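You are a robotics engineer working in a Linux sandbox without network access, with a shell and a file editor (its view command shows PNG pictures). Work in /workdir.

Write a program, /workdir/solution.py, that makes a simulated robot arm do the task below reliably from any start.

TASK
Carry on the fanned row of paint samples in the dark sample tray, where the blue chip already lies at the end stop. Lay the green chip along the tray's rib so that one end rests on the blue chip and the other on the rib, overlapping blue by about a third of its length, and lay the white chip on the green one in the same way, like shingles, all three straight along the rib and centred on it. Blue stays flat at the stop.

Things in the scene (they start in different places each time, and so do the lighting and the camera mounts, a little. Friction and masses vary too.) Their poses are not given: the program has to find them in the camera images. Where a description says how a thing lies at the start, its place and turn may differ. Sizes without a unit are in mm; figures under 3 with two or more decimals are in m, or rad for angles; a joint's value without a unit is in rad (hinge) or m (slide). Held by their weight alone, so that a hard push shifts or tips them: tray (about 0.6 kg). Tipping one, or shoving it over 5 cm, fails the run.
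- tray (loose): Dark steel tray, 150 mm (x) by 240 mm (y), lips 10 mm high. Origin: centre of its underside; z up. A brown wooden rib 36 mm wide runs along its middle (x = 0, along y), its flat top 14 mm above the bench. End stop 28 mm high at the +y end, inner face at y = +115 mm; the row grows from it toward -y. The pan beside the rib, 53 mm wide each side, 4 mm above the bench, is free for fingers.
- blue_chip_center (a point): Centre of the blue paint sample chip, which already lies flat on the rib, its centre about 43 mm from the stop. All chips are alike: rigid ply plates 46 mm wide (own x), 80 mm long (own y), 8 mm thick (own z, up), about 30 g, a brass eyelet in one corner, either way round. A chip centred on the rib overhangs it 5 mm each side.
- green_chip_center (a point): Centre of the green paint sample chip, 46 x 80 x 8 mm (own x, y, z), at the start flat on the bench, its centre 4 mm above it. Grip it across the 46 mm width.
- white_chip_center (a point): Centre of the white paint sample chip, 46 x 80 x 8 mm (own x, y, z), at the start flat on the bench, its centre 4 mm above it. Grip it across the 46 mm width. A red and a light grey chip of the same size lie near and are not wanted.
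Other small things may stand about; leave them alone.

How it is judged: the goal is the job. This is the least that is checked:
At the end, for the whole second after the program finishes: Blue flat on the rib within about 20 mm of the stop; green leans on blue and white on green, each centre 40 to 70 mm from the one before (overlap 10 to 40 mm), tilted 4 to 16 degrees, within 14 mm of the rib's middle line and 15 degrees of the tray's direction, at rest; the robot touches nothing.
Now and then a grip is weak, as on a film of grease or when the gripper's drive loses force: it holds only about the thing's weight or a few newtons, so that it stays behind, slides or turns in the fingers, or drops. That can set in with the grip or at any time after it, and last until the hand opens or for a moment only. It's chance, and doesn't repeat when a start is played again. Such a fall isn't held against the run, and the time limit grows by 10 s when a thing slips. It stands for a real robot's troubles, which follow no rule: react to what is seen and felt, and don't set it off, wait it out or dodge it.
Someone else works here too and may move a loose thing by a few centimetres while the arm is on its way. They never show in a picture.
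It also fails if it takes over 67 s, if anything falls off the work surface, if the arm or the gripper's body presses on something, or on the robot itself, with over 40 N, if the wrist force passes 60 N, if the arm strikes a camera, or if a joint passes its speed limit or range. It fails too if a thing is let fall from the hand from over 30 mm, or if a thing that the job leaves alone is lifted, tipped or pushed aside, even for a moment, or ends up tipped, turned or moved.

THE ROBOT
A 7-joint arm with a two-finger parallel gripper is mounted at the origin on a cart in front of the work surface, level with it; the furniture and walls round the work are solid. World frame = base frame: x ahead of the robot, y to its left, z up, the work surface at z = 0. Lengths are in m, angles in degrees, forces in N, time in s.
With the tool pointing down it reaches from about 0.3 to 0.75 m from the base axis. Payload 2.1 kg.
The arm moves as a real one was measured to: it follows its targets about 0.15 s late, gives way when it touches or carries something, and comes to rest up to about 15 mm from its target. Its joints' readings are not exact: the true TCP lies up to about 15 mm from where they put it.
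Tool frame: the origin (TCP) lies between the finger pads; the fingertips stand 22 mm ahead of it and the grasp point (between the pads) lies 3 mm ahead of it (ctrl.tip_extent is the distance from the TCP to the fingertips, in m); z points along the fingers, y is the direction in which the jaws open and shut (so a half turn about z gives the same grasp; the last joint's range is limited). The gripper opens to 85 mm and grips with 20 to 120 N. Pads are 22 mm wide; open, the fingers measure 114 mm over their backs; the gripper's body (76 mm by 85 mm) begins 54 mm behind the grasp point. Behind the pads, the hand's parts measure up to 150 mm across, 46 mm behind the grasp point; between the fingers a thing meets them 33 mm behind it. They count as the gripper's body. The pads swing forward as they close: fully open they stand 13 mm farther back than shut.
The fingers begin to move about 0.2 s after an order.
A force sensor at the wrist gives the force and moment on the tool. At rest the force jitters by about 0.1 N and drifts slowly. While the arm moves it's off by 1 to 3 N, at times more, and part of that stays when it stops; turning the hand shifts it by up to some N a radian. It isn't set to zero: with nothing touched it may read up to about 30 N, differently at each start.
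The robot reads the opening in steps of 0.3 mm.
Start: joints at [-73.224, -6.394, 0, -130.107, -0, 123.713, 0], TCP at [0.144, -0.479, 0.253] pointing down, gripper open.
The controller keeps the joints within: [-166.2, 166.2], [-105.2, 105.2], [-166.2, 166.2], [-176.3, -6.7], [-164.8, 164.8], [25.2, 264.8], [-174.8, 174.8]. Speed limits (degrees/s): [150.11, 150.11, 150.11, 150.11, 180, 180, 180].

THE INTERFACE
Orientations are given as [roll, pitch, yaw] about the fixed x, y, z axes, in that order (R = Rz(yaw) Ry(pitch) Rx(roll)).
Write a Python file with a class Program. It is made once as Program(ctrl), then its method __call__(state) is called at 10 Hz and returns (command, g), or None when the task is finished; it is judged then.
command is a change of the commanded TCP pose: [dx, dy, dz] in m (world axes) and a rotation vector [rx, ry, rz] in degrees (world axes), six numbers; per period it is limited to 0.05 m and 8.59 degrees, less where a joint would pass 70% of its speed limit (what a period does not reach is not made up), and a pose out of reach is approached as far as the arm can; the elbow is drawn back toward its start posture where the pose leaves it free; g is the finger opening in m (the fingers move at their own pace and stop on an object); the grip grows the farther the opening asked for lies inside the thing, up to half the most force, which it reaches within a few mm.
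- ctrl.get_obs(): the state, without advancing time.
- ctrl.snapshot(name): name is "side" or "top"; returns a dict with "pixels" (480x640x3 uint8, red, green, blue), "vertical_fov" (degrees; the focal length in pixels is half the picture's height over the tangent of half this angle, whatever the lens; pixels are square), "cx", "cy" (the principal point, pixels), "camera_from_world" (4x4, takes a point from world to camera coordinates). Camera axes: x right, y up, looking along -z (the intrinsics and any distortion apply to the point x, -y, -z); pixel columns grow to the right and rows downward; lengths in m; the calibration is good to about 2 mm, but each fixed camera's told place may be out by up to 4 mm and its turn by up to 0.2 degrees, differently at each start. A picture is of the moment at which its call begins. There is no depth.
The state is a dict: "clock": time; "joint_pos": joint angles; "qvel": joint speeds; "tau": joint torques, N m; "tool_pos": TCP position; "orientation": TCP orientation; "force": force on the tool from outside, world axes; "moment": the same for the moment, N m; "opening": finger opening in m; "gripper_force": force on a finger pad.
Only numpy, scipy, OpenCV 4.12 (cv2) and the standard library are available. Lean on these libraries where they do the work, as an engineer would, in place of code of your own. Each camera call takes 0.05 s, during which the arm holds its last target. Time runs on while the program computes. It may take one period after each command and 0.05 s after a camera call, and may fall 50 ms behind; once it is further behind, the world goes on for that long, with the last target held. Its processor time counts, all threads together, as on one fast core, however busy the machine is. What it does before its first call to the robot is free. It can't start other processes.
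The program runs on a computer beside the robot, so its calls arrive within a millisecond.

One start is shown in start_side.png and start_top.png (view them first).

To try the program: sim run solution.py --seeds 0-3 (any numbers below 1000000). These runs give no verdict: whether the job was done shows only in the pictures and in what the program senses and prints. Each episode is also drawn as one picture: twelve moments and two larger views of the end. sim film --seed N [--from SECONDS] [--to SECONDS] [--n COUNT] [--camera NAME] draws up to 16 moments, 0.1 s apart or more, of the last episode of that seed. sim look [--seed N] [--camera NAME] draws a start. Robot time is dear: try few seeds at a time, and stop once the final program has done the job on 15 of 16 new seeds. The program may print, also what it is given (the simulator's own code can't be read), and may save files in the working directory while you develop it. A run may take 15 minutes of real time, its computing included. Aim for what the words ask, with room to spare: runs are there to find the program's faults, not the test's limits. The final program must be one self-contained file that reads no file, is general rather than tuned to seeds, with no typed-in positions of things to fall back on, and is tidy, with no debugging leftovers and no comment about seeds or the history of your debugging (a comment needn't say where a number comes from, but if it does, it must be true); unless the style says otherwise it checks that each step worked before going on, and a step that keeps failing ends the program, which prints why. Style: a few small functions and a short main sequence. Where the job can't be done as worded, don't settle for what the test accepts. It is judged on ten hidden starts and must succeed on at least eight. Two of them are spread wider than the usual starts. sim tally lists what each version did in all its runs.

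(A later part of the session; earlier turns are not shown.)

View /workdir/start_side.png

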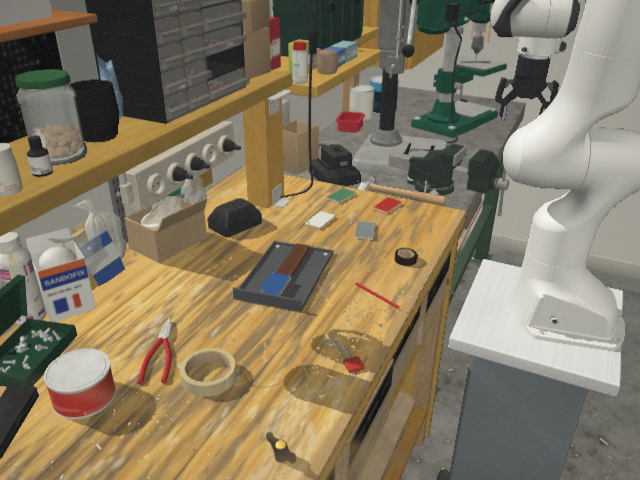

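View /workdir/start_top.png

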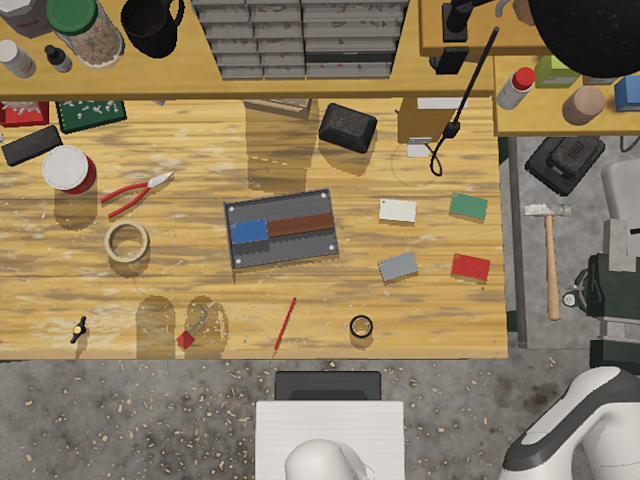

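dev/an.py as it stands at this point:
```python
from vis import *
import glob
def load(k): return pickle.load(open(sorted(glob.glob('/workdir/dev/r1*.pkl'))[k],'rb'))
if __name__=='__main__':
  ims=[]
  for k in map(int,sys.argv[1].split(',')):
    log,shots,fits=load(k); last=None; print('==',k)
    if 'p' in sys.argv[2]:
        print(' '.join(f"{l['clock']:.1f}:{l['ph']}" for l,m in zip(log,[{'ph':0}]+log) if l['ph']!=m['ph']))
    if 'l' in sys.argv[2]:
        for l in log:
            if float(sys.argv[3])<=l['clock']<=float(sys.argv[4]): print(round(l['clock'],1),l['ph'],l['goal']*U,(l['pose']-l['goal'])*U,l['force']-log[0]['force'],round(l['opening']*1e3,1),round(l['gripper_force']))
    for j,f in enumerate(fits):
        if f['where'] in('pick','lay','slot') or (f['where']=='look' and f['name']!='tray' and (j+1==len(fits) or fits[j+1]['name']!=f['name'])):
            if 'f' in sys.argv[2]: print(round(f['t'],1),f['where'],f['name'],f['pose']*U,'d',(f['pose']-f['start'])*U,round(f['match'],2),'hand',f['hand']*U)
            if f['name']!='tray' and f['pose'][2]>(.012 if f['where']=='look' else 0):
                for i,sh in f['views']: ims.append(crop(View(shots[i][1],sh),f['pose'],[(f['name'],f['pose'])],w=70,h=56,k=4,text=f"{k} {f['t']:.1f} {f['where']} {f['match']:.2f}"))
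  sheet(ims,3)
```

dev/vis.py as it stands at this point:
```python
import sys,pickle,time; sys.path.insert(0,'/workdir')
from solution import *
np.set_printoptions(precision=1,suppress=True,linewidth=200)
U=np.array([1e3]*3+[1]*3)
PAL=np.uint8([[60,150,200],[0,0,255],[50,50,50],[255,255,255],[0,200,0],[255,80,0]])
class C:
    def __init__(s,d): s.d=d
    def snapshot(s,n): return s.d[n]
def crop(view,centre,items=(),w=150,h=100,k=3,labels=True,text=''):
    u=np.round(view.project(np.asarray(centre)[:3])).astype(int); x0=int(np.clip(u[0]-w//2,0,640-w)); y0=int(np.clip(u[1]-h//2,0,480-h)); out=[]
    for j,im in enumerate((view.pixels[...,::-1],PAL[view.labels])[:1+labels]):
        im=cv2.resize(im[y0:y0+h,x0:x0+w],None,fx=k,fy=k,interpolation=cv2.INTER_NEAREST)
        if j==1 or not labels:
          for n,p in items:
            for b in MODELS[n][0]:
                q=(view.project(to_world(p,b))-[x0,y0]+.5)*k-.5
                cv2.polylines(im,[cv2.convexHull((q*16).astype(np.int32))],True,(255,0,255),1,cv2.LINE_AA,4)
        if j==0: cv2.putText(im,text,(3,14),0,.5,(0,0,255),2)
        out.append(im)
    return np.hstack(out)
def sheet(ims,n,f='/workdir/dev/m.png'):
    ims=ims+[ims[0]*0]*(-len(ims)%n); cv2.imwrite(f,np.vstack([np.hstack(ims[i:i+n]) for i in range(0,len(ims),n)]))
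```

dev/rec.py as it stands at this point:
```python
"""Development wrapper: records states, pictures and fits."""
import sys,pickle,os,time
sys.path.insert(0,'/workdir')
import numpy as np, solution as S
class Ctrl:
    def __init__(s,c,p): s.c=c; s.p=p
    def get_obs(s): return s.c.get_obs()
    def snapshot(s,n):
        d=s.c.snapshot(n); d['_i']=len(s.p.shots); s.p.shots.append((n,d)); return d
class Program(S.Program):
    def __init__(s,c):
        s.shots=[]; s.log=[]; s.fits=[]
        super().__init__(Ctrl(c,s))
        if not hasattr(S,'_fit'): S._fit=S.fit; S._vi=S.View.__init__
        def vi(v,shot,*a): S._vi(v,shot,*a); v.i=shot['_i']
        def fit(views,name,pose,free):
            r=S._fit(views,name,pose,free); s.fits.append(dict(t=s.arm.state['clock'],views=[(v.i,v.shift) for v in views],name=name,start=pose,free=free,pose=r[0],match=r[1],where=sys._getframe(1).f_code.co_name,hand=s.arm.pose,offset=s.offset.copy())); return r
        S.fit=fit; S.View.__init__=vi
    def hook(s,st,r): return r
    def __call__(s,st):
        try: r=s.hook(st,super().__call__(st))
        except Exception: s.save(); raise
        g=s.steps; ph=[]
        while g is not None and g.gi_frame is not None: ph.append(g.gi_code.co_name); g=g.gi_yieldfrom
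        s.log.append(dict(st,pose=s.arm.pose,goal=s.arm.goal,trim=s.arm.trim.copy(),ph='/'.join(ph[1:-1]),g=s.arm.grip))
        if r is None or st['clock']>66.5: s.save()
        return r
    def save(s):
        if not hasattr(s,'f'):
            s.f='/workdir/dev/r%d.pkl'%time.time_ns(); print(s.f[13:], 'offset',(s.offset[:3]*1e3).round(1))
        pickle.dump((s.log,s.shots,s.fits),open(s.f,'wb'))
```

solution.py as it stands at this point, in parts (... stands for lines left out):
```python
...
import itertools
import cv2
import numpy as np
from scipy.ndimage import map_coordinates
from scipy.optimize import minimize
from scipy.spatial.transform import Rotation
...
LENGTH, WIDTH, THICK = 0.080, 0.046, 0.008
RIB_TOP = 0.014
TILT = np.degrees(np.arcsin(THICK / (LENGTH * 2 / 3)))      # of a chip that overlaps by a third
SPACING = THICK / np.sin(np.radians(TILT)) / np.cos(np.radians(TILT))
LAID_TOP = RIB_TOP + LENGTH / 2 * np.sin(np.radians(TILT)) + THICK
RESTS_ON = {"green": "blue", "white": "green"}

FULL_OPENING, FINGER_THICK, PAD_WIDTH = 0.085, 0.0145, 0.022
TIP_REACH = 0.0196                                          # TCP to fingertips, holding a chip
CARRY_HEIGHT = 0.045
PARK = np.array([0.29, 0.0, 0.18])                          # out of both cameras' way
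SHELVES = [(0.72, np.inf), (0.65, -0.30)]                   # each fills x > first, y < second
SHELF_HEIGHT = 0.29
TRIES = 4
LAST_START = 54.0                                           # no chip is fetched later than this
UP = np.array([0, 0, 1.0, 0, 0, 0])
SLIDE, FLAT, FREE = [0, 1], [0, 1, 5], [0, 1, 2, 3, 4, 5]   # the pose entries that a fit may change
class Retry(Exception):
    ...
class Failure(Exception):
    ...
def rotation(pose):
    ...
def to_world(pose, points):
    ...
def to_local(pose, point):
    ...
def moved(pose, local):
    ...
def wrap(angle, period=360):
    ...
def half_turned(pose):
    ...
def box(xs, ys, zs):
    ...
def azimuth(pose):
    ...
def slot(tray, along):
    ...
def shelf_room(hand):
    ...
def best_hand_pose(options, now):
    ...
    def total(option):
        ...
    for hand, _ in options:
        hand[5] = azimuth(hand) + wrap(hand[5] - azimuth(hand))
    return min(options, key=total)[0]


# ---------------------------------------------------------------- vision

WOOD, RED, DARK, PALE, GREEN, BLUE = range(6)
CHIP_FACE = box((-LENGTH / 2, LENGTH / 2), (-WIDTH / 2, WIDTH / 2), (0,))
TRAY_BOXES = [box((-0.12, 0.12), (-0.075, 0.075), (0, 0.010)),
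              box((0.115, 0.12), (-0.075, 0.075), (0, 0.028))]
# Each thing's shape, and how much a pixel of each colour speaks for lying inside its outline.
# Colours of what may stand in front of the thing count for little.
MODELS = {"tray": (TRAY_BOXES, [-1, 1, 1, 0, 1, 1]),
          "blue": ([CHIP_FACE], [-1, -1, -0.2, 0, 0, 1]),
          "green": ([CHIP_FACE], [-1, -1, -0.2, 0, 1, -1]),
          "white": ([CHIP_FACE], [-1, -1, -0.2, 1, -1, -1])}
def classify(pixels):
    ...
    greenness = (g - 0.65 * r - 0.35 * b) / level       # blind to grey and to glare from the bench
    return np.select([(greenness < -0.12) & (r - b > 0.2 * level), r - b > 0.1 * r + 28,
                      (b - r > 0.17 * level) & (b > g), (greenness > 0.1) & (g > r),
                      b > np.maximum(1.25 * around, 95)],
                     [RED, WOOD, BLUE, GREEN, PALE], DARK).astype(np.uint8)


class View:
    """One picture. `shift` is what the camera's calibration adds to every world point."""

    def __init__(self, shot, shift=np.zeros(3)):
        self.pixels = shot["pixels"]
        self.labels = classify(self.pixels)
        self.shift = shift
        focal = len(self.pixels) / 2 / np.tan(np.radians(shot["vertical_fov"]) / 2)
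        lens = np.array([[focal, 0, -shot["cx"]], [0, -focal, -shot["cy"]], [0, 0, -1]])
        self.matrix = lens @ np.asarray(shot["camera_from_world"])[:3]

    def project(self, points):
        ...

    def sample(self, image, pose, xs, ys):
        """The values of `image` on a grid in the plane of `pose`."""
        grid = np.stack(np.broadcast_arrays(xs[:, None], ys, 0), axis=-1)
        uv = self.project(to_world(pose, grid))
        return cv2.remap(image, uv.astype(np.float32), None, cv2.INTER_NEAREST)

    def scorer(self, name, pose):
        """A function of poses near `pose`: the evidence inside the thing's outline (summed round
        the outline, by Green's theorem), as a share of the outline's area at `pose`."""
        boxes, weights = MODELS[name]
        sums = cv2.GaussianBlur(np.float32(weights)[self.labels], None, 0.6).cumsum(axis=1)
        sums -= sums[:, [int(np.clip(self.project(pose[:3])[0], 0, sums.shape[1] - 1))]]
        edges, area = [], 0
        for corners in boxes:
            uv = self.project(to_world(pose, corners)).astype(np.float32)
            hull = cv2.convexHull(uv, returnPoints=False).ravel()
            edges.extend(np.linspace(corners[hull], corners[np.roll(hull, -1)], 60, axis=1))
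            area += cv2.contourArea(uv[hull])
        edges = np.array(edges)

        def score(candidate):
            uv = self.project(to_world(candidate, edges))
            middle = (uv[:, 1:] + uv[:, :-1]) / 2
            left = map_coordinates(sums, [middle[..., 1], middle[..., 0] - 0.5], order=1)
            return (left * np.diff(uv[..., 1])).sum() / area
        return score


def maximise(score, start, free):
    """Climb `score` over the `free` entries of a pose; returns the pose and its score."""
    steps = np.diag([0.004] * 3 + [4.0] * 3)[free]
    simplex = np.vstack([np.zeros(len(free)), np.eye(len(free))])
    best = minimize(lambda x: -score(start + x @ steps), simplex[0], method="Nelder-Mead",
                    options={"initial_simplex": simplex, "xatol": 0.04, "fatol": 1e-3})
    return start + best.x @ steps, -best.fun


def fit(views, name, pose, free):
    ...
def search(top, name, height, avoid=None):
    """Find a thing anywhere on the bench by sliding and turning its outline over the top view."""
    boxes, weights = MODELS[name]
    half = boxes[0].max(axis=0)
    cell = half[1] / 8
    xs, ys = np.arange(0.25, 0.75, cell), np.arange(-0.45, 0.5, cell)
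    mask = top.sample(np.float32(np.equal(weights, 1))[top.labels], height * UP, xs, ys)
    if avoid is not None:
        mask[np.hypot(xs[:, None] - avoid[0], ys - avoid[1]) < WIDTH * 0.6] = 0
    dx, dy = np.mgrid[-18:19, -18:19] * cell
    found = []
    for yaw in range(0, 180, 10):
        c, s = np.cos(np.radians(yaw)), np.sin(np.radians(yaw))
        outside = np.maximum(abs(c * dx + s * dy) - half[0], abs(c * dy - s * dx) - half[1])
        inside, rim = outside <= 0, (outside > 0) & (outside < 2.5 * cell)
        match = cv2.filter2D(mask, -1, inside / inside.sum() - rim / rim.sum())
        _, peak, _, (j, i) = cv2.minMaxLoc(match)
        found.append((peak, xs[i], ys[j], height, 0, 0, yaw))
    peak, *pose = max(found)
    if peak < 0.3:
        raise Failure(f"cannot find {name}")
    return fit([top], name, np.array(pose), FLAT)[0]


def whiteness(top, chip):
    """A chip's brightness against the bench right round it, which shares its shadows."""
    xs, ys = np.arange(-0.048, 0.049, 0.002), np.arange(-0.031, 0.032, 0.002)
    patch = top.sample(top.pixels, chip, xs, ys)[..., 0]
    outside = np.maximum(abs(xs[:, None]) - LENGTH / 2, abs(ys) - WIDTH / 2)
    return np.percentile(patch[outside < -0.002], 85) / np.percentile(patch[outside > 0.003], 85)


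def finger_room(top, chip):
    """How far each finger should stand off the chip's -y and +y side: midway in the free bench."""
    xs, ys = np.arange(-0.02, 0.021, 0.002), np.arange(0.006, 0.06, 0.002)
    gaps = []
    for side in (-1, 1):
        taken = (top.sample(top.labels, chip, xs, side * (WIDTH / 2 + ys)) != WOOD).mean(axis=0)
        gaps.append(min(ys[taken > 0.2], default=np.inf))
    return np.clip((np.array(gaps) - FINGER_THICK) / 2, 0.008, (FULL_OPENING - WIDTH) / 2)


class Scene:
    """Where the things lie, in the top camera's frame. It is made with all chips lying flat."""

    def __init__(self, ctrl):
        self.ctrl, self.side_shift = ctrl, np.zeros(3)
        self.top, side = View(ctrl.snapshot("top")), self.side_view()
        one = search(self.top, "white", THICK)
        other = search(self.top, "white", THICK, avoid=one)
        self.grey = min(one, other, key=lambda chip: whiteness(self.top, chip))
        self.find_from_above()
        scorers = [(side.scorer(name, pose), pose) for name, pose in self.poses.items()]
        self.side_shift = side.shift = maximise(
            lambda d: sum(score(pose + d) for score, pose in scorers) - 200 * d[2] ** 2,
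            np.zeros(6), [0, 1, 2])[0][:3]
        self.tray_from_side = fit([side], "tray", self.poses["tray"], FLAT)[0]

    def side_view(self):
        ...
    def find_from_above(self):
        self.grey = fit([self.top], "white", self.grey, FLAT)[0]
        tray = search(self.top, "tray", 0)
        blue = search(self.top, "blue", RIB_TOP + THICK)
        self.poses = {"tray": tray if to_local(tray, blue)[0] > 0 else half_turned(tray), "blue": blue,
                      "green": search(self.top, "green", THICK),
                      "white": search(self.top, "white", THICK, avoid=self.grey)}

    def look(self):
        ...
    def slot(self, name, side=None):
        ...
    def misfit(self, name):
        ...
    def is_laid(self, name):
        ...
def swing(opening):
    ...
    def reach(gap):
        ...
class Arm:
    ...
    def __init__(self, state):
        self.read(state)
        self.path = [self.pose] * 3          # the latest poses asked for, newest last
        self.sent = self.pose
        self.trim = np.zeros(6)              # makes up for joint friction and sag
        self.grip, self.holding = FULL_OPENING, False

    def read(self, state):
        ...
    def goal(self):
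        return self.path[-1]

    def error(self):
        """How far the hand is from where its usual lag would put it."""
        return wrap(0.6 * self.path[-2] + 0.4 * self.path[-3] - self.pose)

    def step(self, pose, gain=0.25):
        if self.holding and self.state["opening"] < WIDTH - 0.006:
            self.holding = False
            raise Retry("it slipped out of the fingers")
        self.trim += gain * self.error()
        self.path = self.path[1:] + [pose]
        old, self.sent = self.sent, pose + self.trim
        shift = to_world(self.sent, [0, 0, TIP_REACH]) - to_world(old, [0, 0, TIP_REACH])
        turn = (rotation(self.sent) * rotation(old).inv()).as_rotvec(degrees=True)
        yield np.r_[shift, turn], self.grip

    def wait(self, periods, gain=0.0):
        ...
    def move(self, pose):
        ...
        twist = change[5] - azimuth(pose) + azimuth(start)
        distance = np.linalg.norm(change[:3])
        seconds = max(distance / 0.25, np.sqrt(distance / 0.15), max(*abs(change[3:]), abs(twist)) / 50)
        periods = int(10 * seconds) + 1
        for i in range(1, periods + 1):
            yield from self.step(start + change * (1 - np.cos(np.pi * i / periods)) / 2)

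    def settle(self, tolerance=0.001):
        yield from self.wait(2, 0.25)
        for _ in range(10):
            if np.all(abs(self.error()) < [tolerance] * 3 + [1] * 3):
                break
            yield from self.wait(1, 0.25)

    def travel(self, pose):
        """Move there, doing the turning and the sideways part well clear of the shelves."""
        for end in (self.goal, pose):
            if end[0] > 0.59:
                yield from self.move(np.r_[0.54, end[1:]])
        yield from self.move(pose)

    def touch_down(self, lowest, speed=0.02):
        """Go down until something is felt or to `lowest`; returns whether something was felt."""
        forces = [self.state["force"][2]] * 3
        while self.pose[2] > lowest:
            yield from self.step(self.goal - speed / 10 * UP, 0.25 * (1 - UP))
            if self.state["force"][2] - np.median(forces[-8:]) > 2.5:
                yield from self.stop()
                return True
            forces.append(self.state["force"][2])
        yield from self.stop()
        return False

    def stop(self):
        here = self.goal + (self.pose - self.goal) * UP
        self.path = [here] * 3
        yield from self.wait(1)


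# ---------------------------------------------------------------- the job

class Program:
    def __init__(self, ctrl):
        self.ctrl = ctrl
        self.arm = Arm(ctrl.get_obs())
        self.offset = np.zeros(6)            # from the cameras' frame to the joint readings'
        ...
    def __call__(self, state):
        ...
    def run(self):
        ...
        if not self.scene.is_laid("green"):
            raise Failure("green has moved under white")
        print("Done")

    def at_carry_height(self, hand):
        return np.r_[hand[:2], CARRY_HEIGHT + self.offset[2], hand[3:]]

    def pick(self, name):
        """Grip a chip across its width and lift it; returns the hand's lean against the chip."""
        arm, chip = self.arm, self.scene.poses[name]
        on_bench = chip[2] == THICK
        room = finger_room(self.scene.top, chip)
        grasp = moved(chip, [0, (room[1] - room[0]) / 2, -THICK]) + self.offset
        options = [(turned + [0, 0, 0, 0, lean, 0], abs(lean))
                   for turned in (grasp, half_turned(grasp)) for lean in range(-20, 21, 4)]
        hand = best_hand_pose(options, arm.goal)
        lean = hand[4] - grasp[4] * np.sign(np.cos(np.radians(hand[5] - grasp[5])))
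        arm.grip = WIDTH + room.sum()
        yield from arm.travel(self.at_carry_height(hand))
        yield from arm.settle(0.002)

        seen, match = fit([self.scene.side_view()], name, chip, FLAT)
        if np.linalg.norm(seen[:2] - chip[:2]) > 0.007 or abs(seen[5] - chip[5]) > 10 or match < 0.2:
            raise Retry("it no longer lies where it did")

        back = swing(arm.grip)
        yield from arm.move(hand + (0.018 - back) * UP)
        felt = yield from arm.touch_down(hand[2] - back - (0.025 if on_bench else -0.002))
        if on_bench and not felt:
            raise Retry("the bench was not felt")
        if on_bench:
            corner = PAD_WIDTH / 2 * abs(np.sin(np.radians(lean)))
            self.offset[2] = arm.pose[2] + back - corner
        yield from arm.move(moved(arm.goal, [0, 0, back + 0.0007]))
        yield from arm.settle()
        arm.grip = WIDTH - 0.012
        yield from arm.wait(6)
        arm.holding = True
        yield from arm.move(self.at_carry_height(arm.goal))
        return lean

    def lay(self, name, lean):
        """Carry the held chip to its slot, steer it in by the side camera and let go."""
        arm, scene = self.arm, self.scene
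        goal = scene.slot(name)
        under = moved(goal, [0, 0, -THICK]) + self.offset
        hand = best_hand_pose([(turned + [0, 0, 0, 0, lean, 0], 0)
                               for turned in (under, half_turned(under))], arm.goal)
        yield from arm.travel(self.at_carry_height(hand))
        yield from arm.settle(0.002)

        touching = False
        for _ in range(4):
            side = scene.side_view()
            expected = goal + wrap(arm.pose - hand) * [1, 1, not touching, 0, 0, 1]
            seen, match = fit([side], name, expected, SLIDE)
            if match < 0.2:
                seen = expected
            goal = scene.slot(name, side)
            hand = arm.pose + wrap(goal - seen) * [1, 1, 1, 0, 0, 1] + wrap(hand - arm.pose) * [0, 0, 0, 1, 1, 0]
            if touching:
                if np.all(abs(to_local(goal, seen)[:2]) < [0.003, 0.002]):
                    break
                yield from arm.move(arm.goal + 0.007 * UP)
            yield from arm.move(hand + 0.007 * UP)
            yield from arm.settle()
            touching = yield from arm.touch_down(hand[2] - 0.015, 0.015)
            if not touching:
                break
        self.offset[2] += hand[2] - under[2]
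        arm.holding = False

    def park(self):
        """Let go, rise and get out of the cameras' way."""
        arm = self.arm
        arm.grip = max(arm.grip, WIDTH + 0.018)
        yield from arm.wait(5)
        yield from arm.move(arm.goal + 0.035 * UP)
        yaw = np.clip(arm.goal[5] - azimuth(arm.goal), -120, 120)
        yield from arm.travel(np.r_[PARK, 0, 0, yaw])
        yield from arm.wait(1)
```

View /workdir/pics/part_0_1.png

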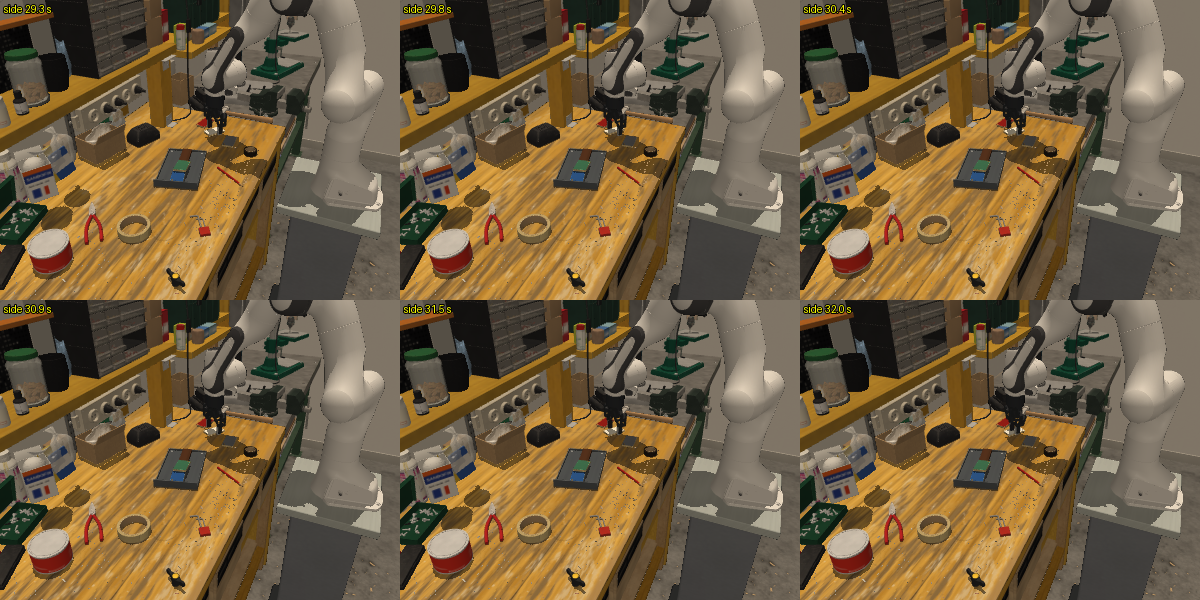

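```bash
cd /workdir; python3 - <<'E'
s=open('solution.py').read()
def cut(a,b,new):
    global s
    i=s.index(a); j=s.index(b,i) if b else len(s); s=s[:i]+new+s[j:]
cut('FULL_OPENING, FINGER','PARK =','''SHUT, OPEN, SQUEEZE = 0.0, WIDTH + 0.019, WIDTH - 0.012     # finger openings
PAD_WIDTH = 0.022
TIP_REACH = 0.0196                                          # TCP to fingertips, holding a chip
SHUT_REACH = 0.022 - TIP_REACH                              # how much farther they reach when shut
CARRY_HEIGHT = 0.045
''')
cut('WOOD, RED, DARK','class View','''CHIP_FACE = [(1, box((-LENGTH / 2, LENGTH / 2), (-WIDTH / 2, WIDTH / 2), (0,)))]
TRAY_BODY = [(1, box((-0.12, 0.12), (-0.075, 0.075), (0, 0.010))),
             (1, box((0.115, 0.12), (-0.075, 0.075), (0, 0.028)))]
# The shut fingertips, less a longer box: what lies just beyond their end should not be finger.
FINGERTIPS = [(weight, box((-PAD_WIDTH / 2, PAD_WIDTH / 2), (-0.0075, 0.0075), (end, 0.015)))
              for weight, end in ((1, -SHUT_REACH), (-0.5, -SHUT_REACH - 0.006))]
# Each thing's weighted boxes, and how much each colour speaks for lying inside their outlines.
# The colours of what may stand in front of the thing count for little.
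#                                wood  red  green  blue  black  white
MODELS = {"tray":    (TRAY_BODY,  [-1,   1,   1,    1,    1,     0.5]),
          "blue":    (CHIP_FACE,  [-1,  -1,   0,    1,   -0.2,   0]),
          "green":   (CHIP_FACE,  [-1,  -1,   1,   -1,   -0.2,   0]),
          "white":   (CHIP_FACE,  [-1,  -1,  -1,   -1,   -0.5,   1]),
          "grey":    (CHIP_FACE,  [-1,  -1,  -1,   -1,    1,     1]),
          "fingers": (FINGERTIPS, [-1,  -1,  -1,   -1,    1,    -2])}


def colour_shares(pixels):
    """Sort pixels by hue; colourless ones lie between black and white, against their surroundings."""
    r, g, b = cv2.split(pixels.astype(np.float32))
    level = np.maximum(np.maximum(r, g), b) + 20
    greenness = (g - 0.65 * r - 0.35 * b) / level       # blind to grey and to glare from the bench
    red = (greenness < -0.12) & (r - b > 0.2 * level)
    wood = (r - b > 0.1 * r + 28) & ~red
    blue = (b - r > 0.17 * level) & (b > g)
    green = (greenness > 0.1) & (g > r) & ~wood & ~blue
    plain = ~(wood | red | green | blue)
    around = np.maximum(cv2.medianBlur(np.ascontiguousarray(pixels[..., 2]), 61), 70)
    pale = np.clip((b / around - 0.5) / 1.6, 0, 1)
    return np.stack([wood, red, green, blue, plain * (1 - pale), plain * pale], axis=-1)


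''')
s=s.replace("self.labels = classify(self.pixels)","self.shares = colour_shares(self.pixels)")
cut('    def scorer(','def maximise','''    def evidence(self, name):
        return self.shares @ np.float32(MODELS[name][1])

    def scorer(self, name, pose):
        """A function of poses near `pose`: the evidence inside the thing's outline (summed round
        the outline, by Green's theorem), as a share of the outline's area at `pose`."""
        sums = cv2.GaussianBlur(self.evidence(name), None, 0.6).cumsum(axis=1)
        sums -= sums[:, [int(np.clip(self.project(pose[:3])[0], 0, sums.shape[1] - 1))]]
        edges, weights, area = [], [], 0
        for weight, corners in MODELS[name][0]:
            uv = self.project(to_world(pose, corners)).astype(np.float32)
            hull = cv2.convexHull(uv, returnPoints=False).ravel()
            edges.extend(np.linspace(corners[hull], corners[np.roll(hull, -1)], 60, axis=1))
            weights += [weight] * len(hull)
            area += weight * cv2.contourArea(uv[hull])
        edges = np.array(edges)

        def score(candidate):
            uv = self.project(to_world(candidate, edges))
            middle = (uv[:, 1:] + uv[:, :-1]) / 2
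            left = map_coordinates(sums, [middle[..., 1], middle[..., 0] - 0.5], order=1)
            return (left * np.diff(uv[..., 1])).sum(axis=1) @ weights / area
        return score


''')
s=s.replace('''    boxes, weights = MODELS[name]
    half = boxes[0].max(axis=0)
''','''    half = MODELS[name][0][0][1].max(axis=0)
''').replace("np.float32(np.equal(weights, 1))[top.labels]","np.maximum(top.evidence(name), 0)")
cut('def finger_room','class Scene','')
s=s.replace('one = search(self.top, "white"','one = search(self.top, "grey"').replace('other = search(self.top, "white"','other = search(self.top, "grey"').replace('fit([self.top], "white", self.grey','fit([self.top], "grey", self.grey')
cut('def swing','class Arm','')
s=s.replace("self.grip, self.holding = FULL_OPENING, False","self.grip, self.holding = SHUT, False")
s=s.replace("def step(self, pose, gain=0.25):","def step(self, pose, gain=0.0):")
cut('    def settle(','    def travel','''    def settle(self):
        for i in range(10):
            if i >= 2 and np.all(abs(self.error()[:3]) < [0.0015, 0.0015, 0.0007]):
                break
            yield from self.wait(1, GAIN)

''')
cut('    def touch_down','# ---------------------------------------------------------------- the job','''    def descend(self, lowest, slack=0.0):
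        """Go down slowly, trimming out the tracking error after the first `slack` of the way,
        until something is felt or to the height `lowest`; returns whether something was felt."""
        start, forces = self.goal[2], [self.state["force"][2]] * 3
        while self.goal[2] > lowest + 1e-6:
            gain = GAIN if start - self.goal[2] >= slack else 0
            yield from self.step(self.goal - min(0.002, self.goal[2] - lowest) * UP, gain)
            if self.state["force"][2] - np.median(forces[-8:]) > 2.5:
                self.path = [self.goal + (self.pose - self.goal) * UP] * 3
                yield from self.wait(1)
                return True
            forces.append(self.state["force"][2])
        return False


''')
s=s.replace("TRIES = 4","GAIN = 0.3                                                  # of the tracking error, trimmed each period\nTRIES = 4")
cut('    def pick(',None,'''    def pick(self, name):
        """Grip a chip across its width and lift it; returns the hand's lean against the chip.
        The shut fingertips first touch the chip, where the side camera shows their true place."""
        arm, chip = self.arm, self.scene.poses[name]
        hand = best_hand_pose([(turned + self.offset + [0, 0, 0, 0, lean, 0], abs(lean))
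                               for turned in (chip, half_turned(chip)) for lean in range(-20, 21, 4)],
                              arm.goal)
        lean = hand[4] - chip[4] * np.sign(np.cos(np.radians(hand[5] - chip[5])))
        arm.grip = SHUT
        yield from arm.travel(hand + 0.032 * UP)
        yield from arm.wait(2)
        if not (yield from arm.descend(hand[2] - 0.03)):
            raise Retry("nothing was felt")

        side = self.scene.side_view()
        seen = fit([side], name, chip, FLAT)[0]
        if np.linalg.norm(seen[:2] - chip[:2]) > 0.008 or abs(seen[5] - chip[5]) > 12:
            raise Retry("it no longer lies where it did")
        corner = PAD_WIDTH / 2 * abs(np.sin(np.radians(lean)))
        self.offset[2] = arm.pose[2] - chip[2] - corner - SHUT_REACH
        tips = fit([side], "fingers", arm.pose - self.offset, SLIDE)[0]
        self.offset[:2] = arm.pose[:2] - tips[:2]
        hand[:3] = to_world(chip, [0, 0, 0.001 - THICK + corner]) + self.offset[:3]

        yield from arm.move(arm.goal + 0.008 * UP)
        arm.grip = OPEN
        yield from arm.move(np.r_[hand[:2], arm.goal[2:]])
        if (yield from arm.descend(hand[2], slack=0.006)):
            raise Retry("a finger landed on something")
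        yield from arm.settle()
        arm.grip = SQUEEZE
        yield from arm.wait(5)
        arm.holding = True
        yield from arm.move(self.at_carry_height(arm.goal))
        return lean

    def lay(self, name, lean):
        """Carry the held chip to its slot, steer it in by the side camera and set it down."""
        arm, scene = self.arm, self.scene
        goal = scene.slot(name)
        under = moved(goal, [0, 0, 0.001 - THICK]) + self.offset
        hand = best_hand_pose([(turned + [0, 0, 0, 0, lean, 0], 0)
                               for turned in (under, half_turned(under))], arm.goal)
        yield from arm.travel(self.at_carry_height(hand))
        yield from arm.wait(3)

        for touching in (False, True, True):
            side = scene.side_view()
            expected = goal + wrap(arm.pose - hand) * [1, 1, not touching, 0, 0, 1]
            seen, match = fit([side], name, expected, SLIDE)
            if match < 0.2:
                seen = expected
            goal = scene.slot(name, side)
            if touching and np.all(abs(to_local(goal, seen)[:2]) < [0.003, 0.002]):
                break
            hand[[0, 1, 2, 5]] = (arm.pose + wrap(goal - seen))[[0, 1, 2, 5]]
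            if touching:
                yield from arm.move(arm.goal + 0.012 * UP)
            yield from arm.move(np.r_[hand[:2], arm.goal[2], hand[3:]])
            if not (yield from arm.descend(hand[2] - 0.02, slack=0.008 * touching)):
                raise Retry("the row was not felt under it")
        arm.holding = False

    def park(self):
        """Let go, rise and get out of the cameras' way."""
        arm = self.arm
        if arm.grip == SQUEEZE:
            arm.grip = OPEN
            yield from arm.wait(4)
        yield from arm.move(arm.goal + 0.035 * UP)
        yaw = np.clip(arm.goal[5] - azimuth(arm.goal), -120, 120)
        yield from arm.travel(np.r_[PARK, 0, 0, yaw])
        yield from arm.wait(1)
''')
open('solution.py','w').write(s)
s=open('dev/vis.py').read()
s=s.replace("[[60,150,200],[0,0,255],[50,50,50],[255,255,255],[0,200,0],[255,80,0]]","[[60,150,200],[0,0,255],[0,200,0],[255,80,0],[0,0,0],[255,255,255]]").replace("PAL[view.labels]","(view.shares@PAL).astype(np.uint8)").replace("for b in MODELS[n][0]:","for w_,b in MODELS[n][0]:\n                if w_<0: continue")
open('dev/vis.py','w').write(s)
s=open('dev/rec.py').read()
s=s.replace("        s.log.append(","""        if s.arm.holding and not getattr(s,'was',0):
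            nm=s.steps.gi_frame.f_locals['name']; c=s.scene.poses[nm]; h=s.arm.pose
            seen=S.fit([s.scene.side_view()],nm,np.r_[c[:5],c[5]+S.wrap(h[5]-c[5],180)],S.SLIDE)[0]
            print('  grip',nm,'t',round(st['clock'],1),'offset',(s.offset[:3]*1e3).round(1),'yaw',round(c[5]),'lean',round(h[4]),'hand in chip',(S.to_local(seen,h-s.offset)*1e3).round(1),'chip pushed',(S.to_local(c,seen)*1e3).round(1),round(st['opening']*1e3,1),round(st['gripper_force']))
        s.was=s.arm.holding
        s.log.append(""")
open('dev/rec.py','w').write(s)
E
sim run dev/rec.py --seeds 0-2; cd dev; python3 an.py 2,3,4 pf | grep -v slot
```

View /workdir/dev/m.png

```text
seed 0: ran (34.0 s, 1.5 s of it while the program computed)
  peaks (forces smoothed over 0.04 s; joint_speed as a share of its limit): {'wrist_N': 25.24, 'joint_speed': 0.46}
  printed:
    green: a finger landed on something
    green is off by [-510.8  -24.3   57.3  -65.2] (along, across, up, turn)
    green: a finger landed on something
    green is off by [-511.7  -25.2   57.4  -64.7] (along, across, up, turn)
    green: it slipped out of the fingers
    green is off by [-519.3  -32.8   58.6  -60.5] (along, across, up, turn)
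    green: a finger landed on something
    green is off by [-520.5  -37.4   58.7  -60.4] (along, across, up, turn)
    Stopped: green is not in place after 4 tries
    r1799216084218569091.pkl offset [-8.1  5.7  2.9]
seed 1: ran (62.51 s, 1.81 s of it while the program computed)
  peaks (forces smoothed over 0.04 s; joint_speed as a share of its limit): {'wrist_N': 22.36, 'joint_speed': 0.5}
  printed:
      grip green t 8.4 offset [ 1.1 -7.   3. ] yaw 167 lean -4 hand in chip [ 2.4  3.6 -5.7] chip pushed [-3.6 -2.3  0. ] 44.1 62
    green: it slipped out of the fingers
    green is off by [-208.9  -64.4   11.5   63.4] (along, across, up, turn)
      grip green t 19.1 offset [ 2.8 -7.2  3.3] yaw 169 lean -8 hand in chip [ 3.6  2.9 -5.2] chip pushed [-5.  -2.4  0. ] 44.1 62
    green is off by [-1.7  0.9  0.2 -2.2] (along, across, up, turn)
    white: it slipped out of the fingers
    white is off by [-265.    73.2   20.   -49.2] (along, across, up, turn)
    white: a finger landed on something
    white is off by [-267.7   69.8   20.4  -49.2] (along, across, up, turn)
    white: it slipped out of the fingers
    white is off by [-277.1   59.3   21.8  -49.5] (along, across, up, turn)
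    white: a finger landed on something
    white is off by [-278.8   57.5   22.1  -49. ] (along, across, up, turn)
    Stopped: white is not in place after 4 tries
    r1799216159676323842.pkl offset [-0.5 -4.   3.7]
seed 2: ran (40.09 s, 1.29 s of it while the program computed)
  peaks (forces smoothed over 0.04 s; joint_speed as a share of its limit): {'wrist_N': 8.94, 'joint_speed': 0.49}; upsets: ['green_chip was moved 19 mm at 2.3 s']
  printed:
    green: it no longer lies where it did
    green is off by [-180.6 -174.6    7.2    8. ] (along, across, up, turn)
      grip green t 15.1 offset [-2.3  7.6  4.1] yaw 84 lean 0 hand in chip [-0.7 -1.6 -6.1] chip pushed [0.3 1.8 0. ] 44.1 61
    green is off by [-3.1  2.6  0.8  2.7] (along, across, up, turn)
      grip white t 31.5 offset [-1.7 -5.2  3.9] yaw 102 lean 0 hand in chip [-0.8  4.4 -6.3] chip pushed [-0.5 -5.6  0. ] 44.1 61
    white is off by [-3.4  0.7  0.9 -2.4] (along, across, up, turn)
    Done
    r1799216118856767929.pkl offset [-1.7 -5.2  3.9]
seed 0 drawn, picture: /workdir/pics/film_18_0.png
seed 1 drawn, picture: /workdir/pics/film_18_1.png
seed 2 drawn, picture: /workdir/pics/film_18_2.png
3 run
== 2
0.0:pick/travel/move 2.1:pick/wait 2.3:pick/descend 3.8:pick/descend/wait 3.9:pick/move 4.6:pick/descend 5.5:pick/descend/wait 5.6:park/move 6.1:park/travel/move 7.6:park/wait 7.7:pick/travel/move 9.6:pick/wait 9.8:pick/descend 11.5:pick/descend/wait 11.6:pick/move 12.0:pick/descend 12.9:pick/descend/wait 13.0:park/move 13.5:park/travel/move 15.0:park/wait 15.1:pick/travel/move 17.0:pick/wait 17.2:pick/descend 18.9:pick/descend/wait 19.0:pick/move 19.6:pick/descend 20.5:pick/settle/wait 21.5:pick/wait 22.0:park/wait 22.4:park/move 22.9:park/travel/move 24.4:park/wait 24.5:pick/travel/move 26.5:pick/wait 26.7:pick/descend 28.5:pick/descend/wait 28.6:pick/move 29.1:pick/descend 30.0:pick/descend/wait 30.1:park/move 30.6:park/travel/move 32.2:park/wait 32.3:
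3.9 pick green [ 411.9 -281.3    8.     0.     0.     9.2] d [ 0.3 -0.5  0.   0.   0.   1.2] 0.62 hand [ 411.4 -282.    13.1   -0.3    0.2    8.3]
3.9 pick fingers [ 417.6 -284.8   10.4   -0.3    0.2    8.3] d [ 6.2 -2.8  0.   0.   0.   0. ] 0.51 hand [ 411.4 -282.    13.1   -0.3    0.2    8.3]
7.7 look green [ 412.2 -281.7    7.8   -1.3    0.5    8. ] d [0. 0. 0. 0. 0. 0.] 0.85 hand [296.1  -2.5 182.8  -1.2  -0.5  41.6]
7.7 look white [ 503.4 -220.6    7.5   -0.2    1.6  105. ] d [ 0.  -0.1 -0.1 -0.1 -0.1 -0. ] 0.87 hand [296.1  -2.5 182.8  -1.2  -0.5  41.6]
11.6 pick green [ 412.9 -281.9    8.     0.     0.    10.3] d [ 0.4 -0.2  0.   0.   0.   2.2] 0.59 hand [ 407.5 -279.8   13.3   -0.1    0.     7.8]
11.6 pick fingers [ 414.2 -283.    10.4   -0.1    0.     7.8] d [ 0.5 -0.5  0.   0.   0.   0. ] 0.52 hand [ 407.5 -279.8   13.3   -0.1    0.     7.8]
15.1 look green [ 413.1 -282.8    7.8   -0.6    0.5    8.6] d [ 0.  -0.  -0.1 -0.   0.  -0.1] 0.85 hand [296.9  -5.4 178.6  -1.7   0.1  41.3]
15.1 look white [ 503.5 -220.7    7.5   -0.2    1.6  105. ] d [ 0.  -0.1 -0.   0.   0.  -0.1] 0.88 hand [296.9  -5.4 178.6  -1.7   0.1  41.3]
19.0 pick green [ 413.4 -282.9    8.     0.     0.     9.6] d [ 0.3 -0.1  0.   0.   0.   1.1] 0.58 hand [ 407.3 -280.1   13.3   -0.1   -0.     8.4]
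19.0 pick fingers [ 417.3 -283.4   10.4   -0.1   -0.     8.4] d [ 3.3 -0.1  0.   0.   0.   0. ] 0.52 hand [ 407.3 -280.1   13.3   -0.1   -0.     8.4]
24.5 look green [ 419.  -292.4    7.8   -0.5    0.7   12.4] d [0. 0. 0. 0. 0. 0.] 0.84 hand [297.4  -6.7 169.6  -1.3   0.1  43. ]
24.5 look white [ 503.4 -220.6    7.5   -0.3    1.6  105. ] d [-0.   0.   0.   0.1  0.1  0. ] 0.88 hand [297.4  -6.7 169.6  -1.3   0.1  43. ]
28.6 pick green [ 421.3 -293.9    8.     0.     0.    14.2] d [ 2.6 -1.5  0.   0.   0.   1.5] 0.53 hand [ 408.1 -288.7   13.3   -0.1    0.1   12.6]
28.6 pick fingers [ 416.2 -294.4   10.4   -0.1    0.1   12.6] d [-2.  -2.4  0.   0.   0.   0. ] 0.44 hand [ 408.1 -288.7   13.3   -0.1    0.1   12.6]
32.3 look green [ 422.5 -294.8    7.8   -0.2    0.8   12.6] d [-0.1  0.   0.1  0.1 -0.1  0. ] 0.84 hand [298.1  -3.6 178.5  -1.4   0.4  45.9]
32.3 look white [ 503.4 -220.6    7.5   -0.3    1.5  105.1] d [-0.  -0.  -0.   0.1 -0.   0.1] 0.87 hand [298.1  -3.6 178.5  -1.4   0.4  45.9]
== 3
0.0:pick/travel/move 3.6:pick/wait 3.8:pick/descend 5.4:pick/descend/wait 5.5:park/move 6.0:park/travel/move 8.1:park/wait 8.2:pick/travel/move 11.0:pick/wait 11.2:pick/descend 12.7:pick/descend/wait 12.8:pick/move 13.4:pick/descend 14.3:pick/settle/wait 14.6:pick/wait 15.1:pick/move 15.8:lay/travel/move 17.9:lay/wait 18.2:lay/move 18.5:lay/descend 19.7:lay/descend/wait 19.8:lay/move 20.4:lay/descend 21.1:lay/descend/wait 21.2:lay/move 21.6:lay/descend 22.5:lay/descend/wait 22.6:park/wait 23.0:park/move 23.5:park/travel/move 24.9:park/wait 25.0:pick/travel/move 27.1:pick/wait 27.3:pick/descend 29.1:pick/descend/wait 29.2:pick/move 29.9:pick/descend 30.8:pick/settle/wait 31.0:pick/wait 31.5:pick/move 32.1:lay/travel/move 33.8:lay/wait 34.1:lay/move 34.4:lay/descend 36.0:lay/descend/wait 36.1:park/wait 36.5:park/move 37.0:park/travel/move 38.3:park/wait 38.4:
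5.5 pick green [623.3 -84.1   8.    0.    0.   85.5] d [19.5 -8.6  0.   0.   0.   1.1] 0.33 hand [604.3 -75.6  13.9  -0.3   0.  -95.5]
8.2 look green [624.8 -84.9   7.3  -1.4  -0.1  84.9] d [0. 0. 0. 0. 0. 0.] 0.85 hand [303.7  -4.3 177.9   0.6  -0.7 -88.6]
8.2 look white [ 495.5 -331.8    8.7   -0.7    3.8  101.8] d [ 0.  -0.  -0.   0.1  0.1  0. ] 0.83 hand [303.7  -4.3 177.9   0.6  -0.7 -88.6]
12.8 pick green [625.8 -84.6   8.    0.    0.   82.7] d [ 1.1  0.5  0.   0.   0.  -1.2] 0.52 hand [623.7 -85.5  14.5  -0.6  -0.2 -96.4]
12.8 pick fingers [626.  -93.   10.4  -0.6  -0.2 -96.4] d [ 2.3 -7.6  0.   0.   0.   0. ] 0.4 hand [623.7 -85.5  14.5  -0.6  -0.2 -96.4]
18.2 lay green [495.4 131.5  46.2   0.   -8.6  76.2] d [-6.2  0.6  0.   0.   0.   0. ] 0.54 hand [ 499.6  139.5   43.4    0.2    7.6 -103.8]
19.8 lay green [501.7 129.2  28.    0.   -8.6  76.1] d [ 0.8 -2.9  0.   0.   0.   0. ] 0.52 hand [ 505.1  140.1   26.8    0.1    8.8 -103.9]
21.2 lay green [504.3 133.4  28.    0.   -8.6  76.3] d [ 0.4 -0.9  0.   0.   0.   0. ] 0.52 hand [ 507.3  145.2   27.5    0.3    9.  -103.7]
25.0 look green [496.3 132.   28.3  -5.7  -8.3  78.6] d [ 0.   0.   0.  -0.1  0.   0.1] 0.87 hand [ 295.5    4.7  179.4   -0.5    0.7 -119.1]
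29.2 pick white [ 497.  -330.     8.     0.     0.   100.7] d [ 1.5  2.1  0.   0.   0.  -1.5] 0.17 hand [ 495.2 -325.7   14.3    0.    -0.   -77.7]
29.2 pick fingers [ 496.9 -320.6   10.4    0.    -0.   -77.7] d [-0.6 12.7  0.   0.   0.   0. ] 0.66 hand [ 495.2 -325.7   14.3    0.    -0.   -77.7]
34.1 lay white [488.1  73.7  46.    0.   -8.6  77.4] d [-1.7 -2.5  0.   0.   0.   0. ] 0.71 hand [ 488.4   72.1   42.9   -1.     7.9 -102.6]
36.1 lay white [485.2  79.2  28.    0.   -8.6  75.3] d [-0.4  0.2  0.   0.   0.   0. ] 0.69 hand [ 485.9   77.3   23.9    0.4    8.6 -104.7]
38.4 look green [501.5 132.6  30.3  -4.5  -5.2  79.5] d [ 0.   0.  -0.  -0.1 -0.1  0.1] 0.56 hand [ 303.5    5.6  175.9    0.7    1.1 -112. ]
38.4 look white [485.   77.5  28.4  -5.9  -6.3  73.7] d [0. 0. 0. 0. 0. 0.] 0.81 hand [ 303.5    5.6  175.9    0.7    1.1 -112. ]
== 4
0.0:pick/travel/move 3.5:pick/wait 3.7:pick/descend 5.2:pick/descend/wait 5.3:pick/move 6.0:pick/descend 6.9:pick/settle/wait 7.9:pick/wait 8.4:pick/move 9.0:park/wait 9.4:park/move 9.9:park/travel/move 12.0:park/wait 12.1:pick/travel/move 14.8:pick/wait 15.0:pick/descend 16.6:pick/descend/wait 16.7:pick/move 17.2:pick/descend 18.1:pick/settle/wait 18.6:pick/wait 19.1:pick/move 19.8:lay/travel/move 22.3:lay/wait 22.6:lay/move 22.9:lay/descend 24.1:lay/descend/wait 24.2:park/wait 24.7:park/move 25.2:park/travel/move 26.6:park/wait 26.7:pick/travel/move 28.7:pick/wait 28.9:pick/descend 30.6:pick/descend/wait 30.7:pick/move 31.2:pick/descend 32.1:pick/settle/wait 33.1:pick/wait 33.6:park/wait 34.0:park/move 34.5:park/travel/move 36.1:park/wait 36.2:pick/travel/move 38.2:pick/wait 38.4:pick/descend 40.2:pick/descend/wait 40.3:pick/move 40.8:pick/descend 41.7:pick/descend/wait 41.8:park/move 42.3:park/travel/move 43.9:park/wait 44.0:pick/travel/move 45.9:pick/wait 46.1:pick/descend 47.8:pick/descend/wait 47.9:pick/move 48.3:pick/descend 49.2:pick/settle/wait 50.2:pick/wait 50.7:park/wait 51.1:park/move 51.6:park/travel/move 53.2:park/wait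 53.3:pick/travel/move 55.2:pick/wait 55.4:pick/descend 57.1:pick/descend/wait 57.2:pick/move 57.7:pick/descend 58.6:pick/descend/wait 58.7:park/move 59.2:park/travel/move 60.8:park/wait 60.9:
5.3 pick green [613.5 -77.4   8.    0.    0.  168.6] d [ 2.1 -0.3  0.   0.   0.   1.2] 0.48 hand [610.7 -76.9  14.2  -0.1  -3.4 -12.5]
5.3 pick fingers [609.6 -69.9  11.2  -0.1  -3.4 -12.5] d [-1.1  7.   0.   0.   0.   0. ] 0.64 hand [610.7 -76.9  14.2  -0.1  -3.4 -12.5]
12.1 look green [626.4 -73.8   7.6   0.5  -0.2 169. ] d [ 0.1  0.  -0.   0.1 -0.  -0.1] 0.86 hand [297.2  -4.3 181.5  -0.7  -0.9  -5.1]
12.1 look white [ 508.5 -210.8    8.    -2.     1.    56. ] d [ 0.  -0.  -0.  -0.1 -0.1 -0.1] 0.88 hand [297.2  -4.3 181.5  -0.7  -0.9  -5.1]
16.7 pick green [629.  -73.6   8.    0.    0.  170.4] d [2.8 0.1 0.  0.  0.  1.5] 0.58 hand [627.1 -81.2  15.2  -0.1  -7.6 -11.2]
16.7 pick fingers [624.3 -74.   11.9  -0.1  -7.6 -11.2] d [-1.7  0.2  0.   0.   0.   0. ] 0.6 hand [627.1 -81.2  15.2  -0.1  -7.6 -11.2]
22.6 lay green [510.6 104.9  49.5   0.   -8.6 106.8] d [-2.3 -1.3  0.   0.   0.   0. ] 0.86 hand [515.5 100.   45.8   0.6  -1.2 -73.2]
24.2 lay green [508.9 107.4  28.    0.   -8.6 105.4] d [ 1.6 -3.   0.   0.   0.   0. ] 0.8 hand [512.2 105.6  26.2  -0.7   1.  -74.6]
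26.7 look green [508.1 108.1  28.   -3.4  -7.1 103.2] d [ 0.1 -0.  -0.   0.  -0.1 -0.2] 0.9 hand [301.7   6.2 178.3   0.4   1.4 -84. ]
30.7 pick white [ 510.4 -211.9    8.     0.     0.    55.7] d [ 1.9 -0.9  0.   0.   0.  -0.8] 0.42 hand [ 512.7 -218.9   14.    -0.1   -0.1 -123.5]
30.7 pick fingers [ 513.  -213.6   10.4   -0.1   -0.1 -123.5] d [ 3.1 -1.9  0.   0.   0.   0. ] 0.72 hand [ 512.7 -218.9   14.    -0.1   -0.1 -123.5]
36.2 look green [508.  108.1  28.   -3.3  -7.  103.4] d [-0.  -0.   0.   0.2  0.  -0. ] 0.9 hand [ 299.2   -6.2  171.6    0.8   -1.2 -102.3]
40.3 pick white [ 525.7 -220.4    8.     0.     0.    54.2] d [ 2.6 -1.8  0.   0.   0.  -1.9] 0.39 hand [ 524.4 -224.7   13.9    0.1   -0.  -123.9]
40.3 pick fingers [ 524.3 -220.1   10.4    0.1   -0.  -123.9] d [-0.5 -0.6  0.   0.   0.   0. ] 0.75 hand [ 524.4 -224.7   13.9    0.1   -0.  -123.9]
44.0 look green [508.1 108.   28.   -3.3  -7.  103.1] d [ 0.   0.   0.   0.1  0.  -0.2] 0.9 hand [ 298.8   -2.9  178.5    0.7   -0.2 -103.1]
47.9 pick white [ 529.3 -221.5    8.     0.     0.    53.7] d [ 2.2 -1.1  0.   0.   0.  -2.4] 0.4 hand [ 526.7 -225.9   14.    -0.4   -0.2 -123.9]
47.9 pick fingers [ 527.5 -221.1   10.4   -0.4   -0.2 -123.9] d [1.  0.2 0.  0.  0.  0. ] 0.72 hand [ 526.7 -225.9   14.    -0.4   -0.2 -123.9]
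53.3 look green [508.1 108.1  28.   -3.4  -7.  103.5] d [0. 0. 0. 0. 0. 0.] 0.9 hand [ 297.5   -3.5  169.8    0.7   -1.1 -102.3]
57.2 pick white [ 541.7 -228.3    8.     0.     0.    54.8] d [ 2.  -1.6  0.   0.   0.  -1.1] 0.38 hand [ 539.9 -232.5   14.1    0.1    0.  -124.3]
57.2 pick fingers [ 540.4 -228.5   10.4    0.1    0.  -124.3] d [-0.4 -0.7  0.   0.   0.   0. ] 0.7 hand [ 539.9 -232.5   14.1    0.1    0.  -124.3]
60.9 look green [508.2 108.   28.   -3.5  -7.1 103.1] d [ 0.   0.   0.1 -0.1 -0.  -0.1] 0.9 hand [ 297.6   -4.5  178.6    0.9   -1.5 -102.6]
60.9 look white [ 542.2 -227.8    8.2   -2.4    0.5   56.2] d [0. 0. 0. 0. 0. 0.] 0.87 hand [ 297.6   -4.5  178.6    0.9   -1.5 -102.6]
```

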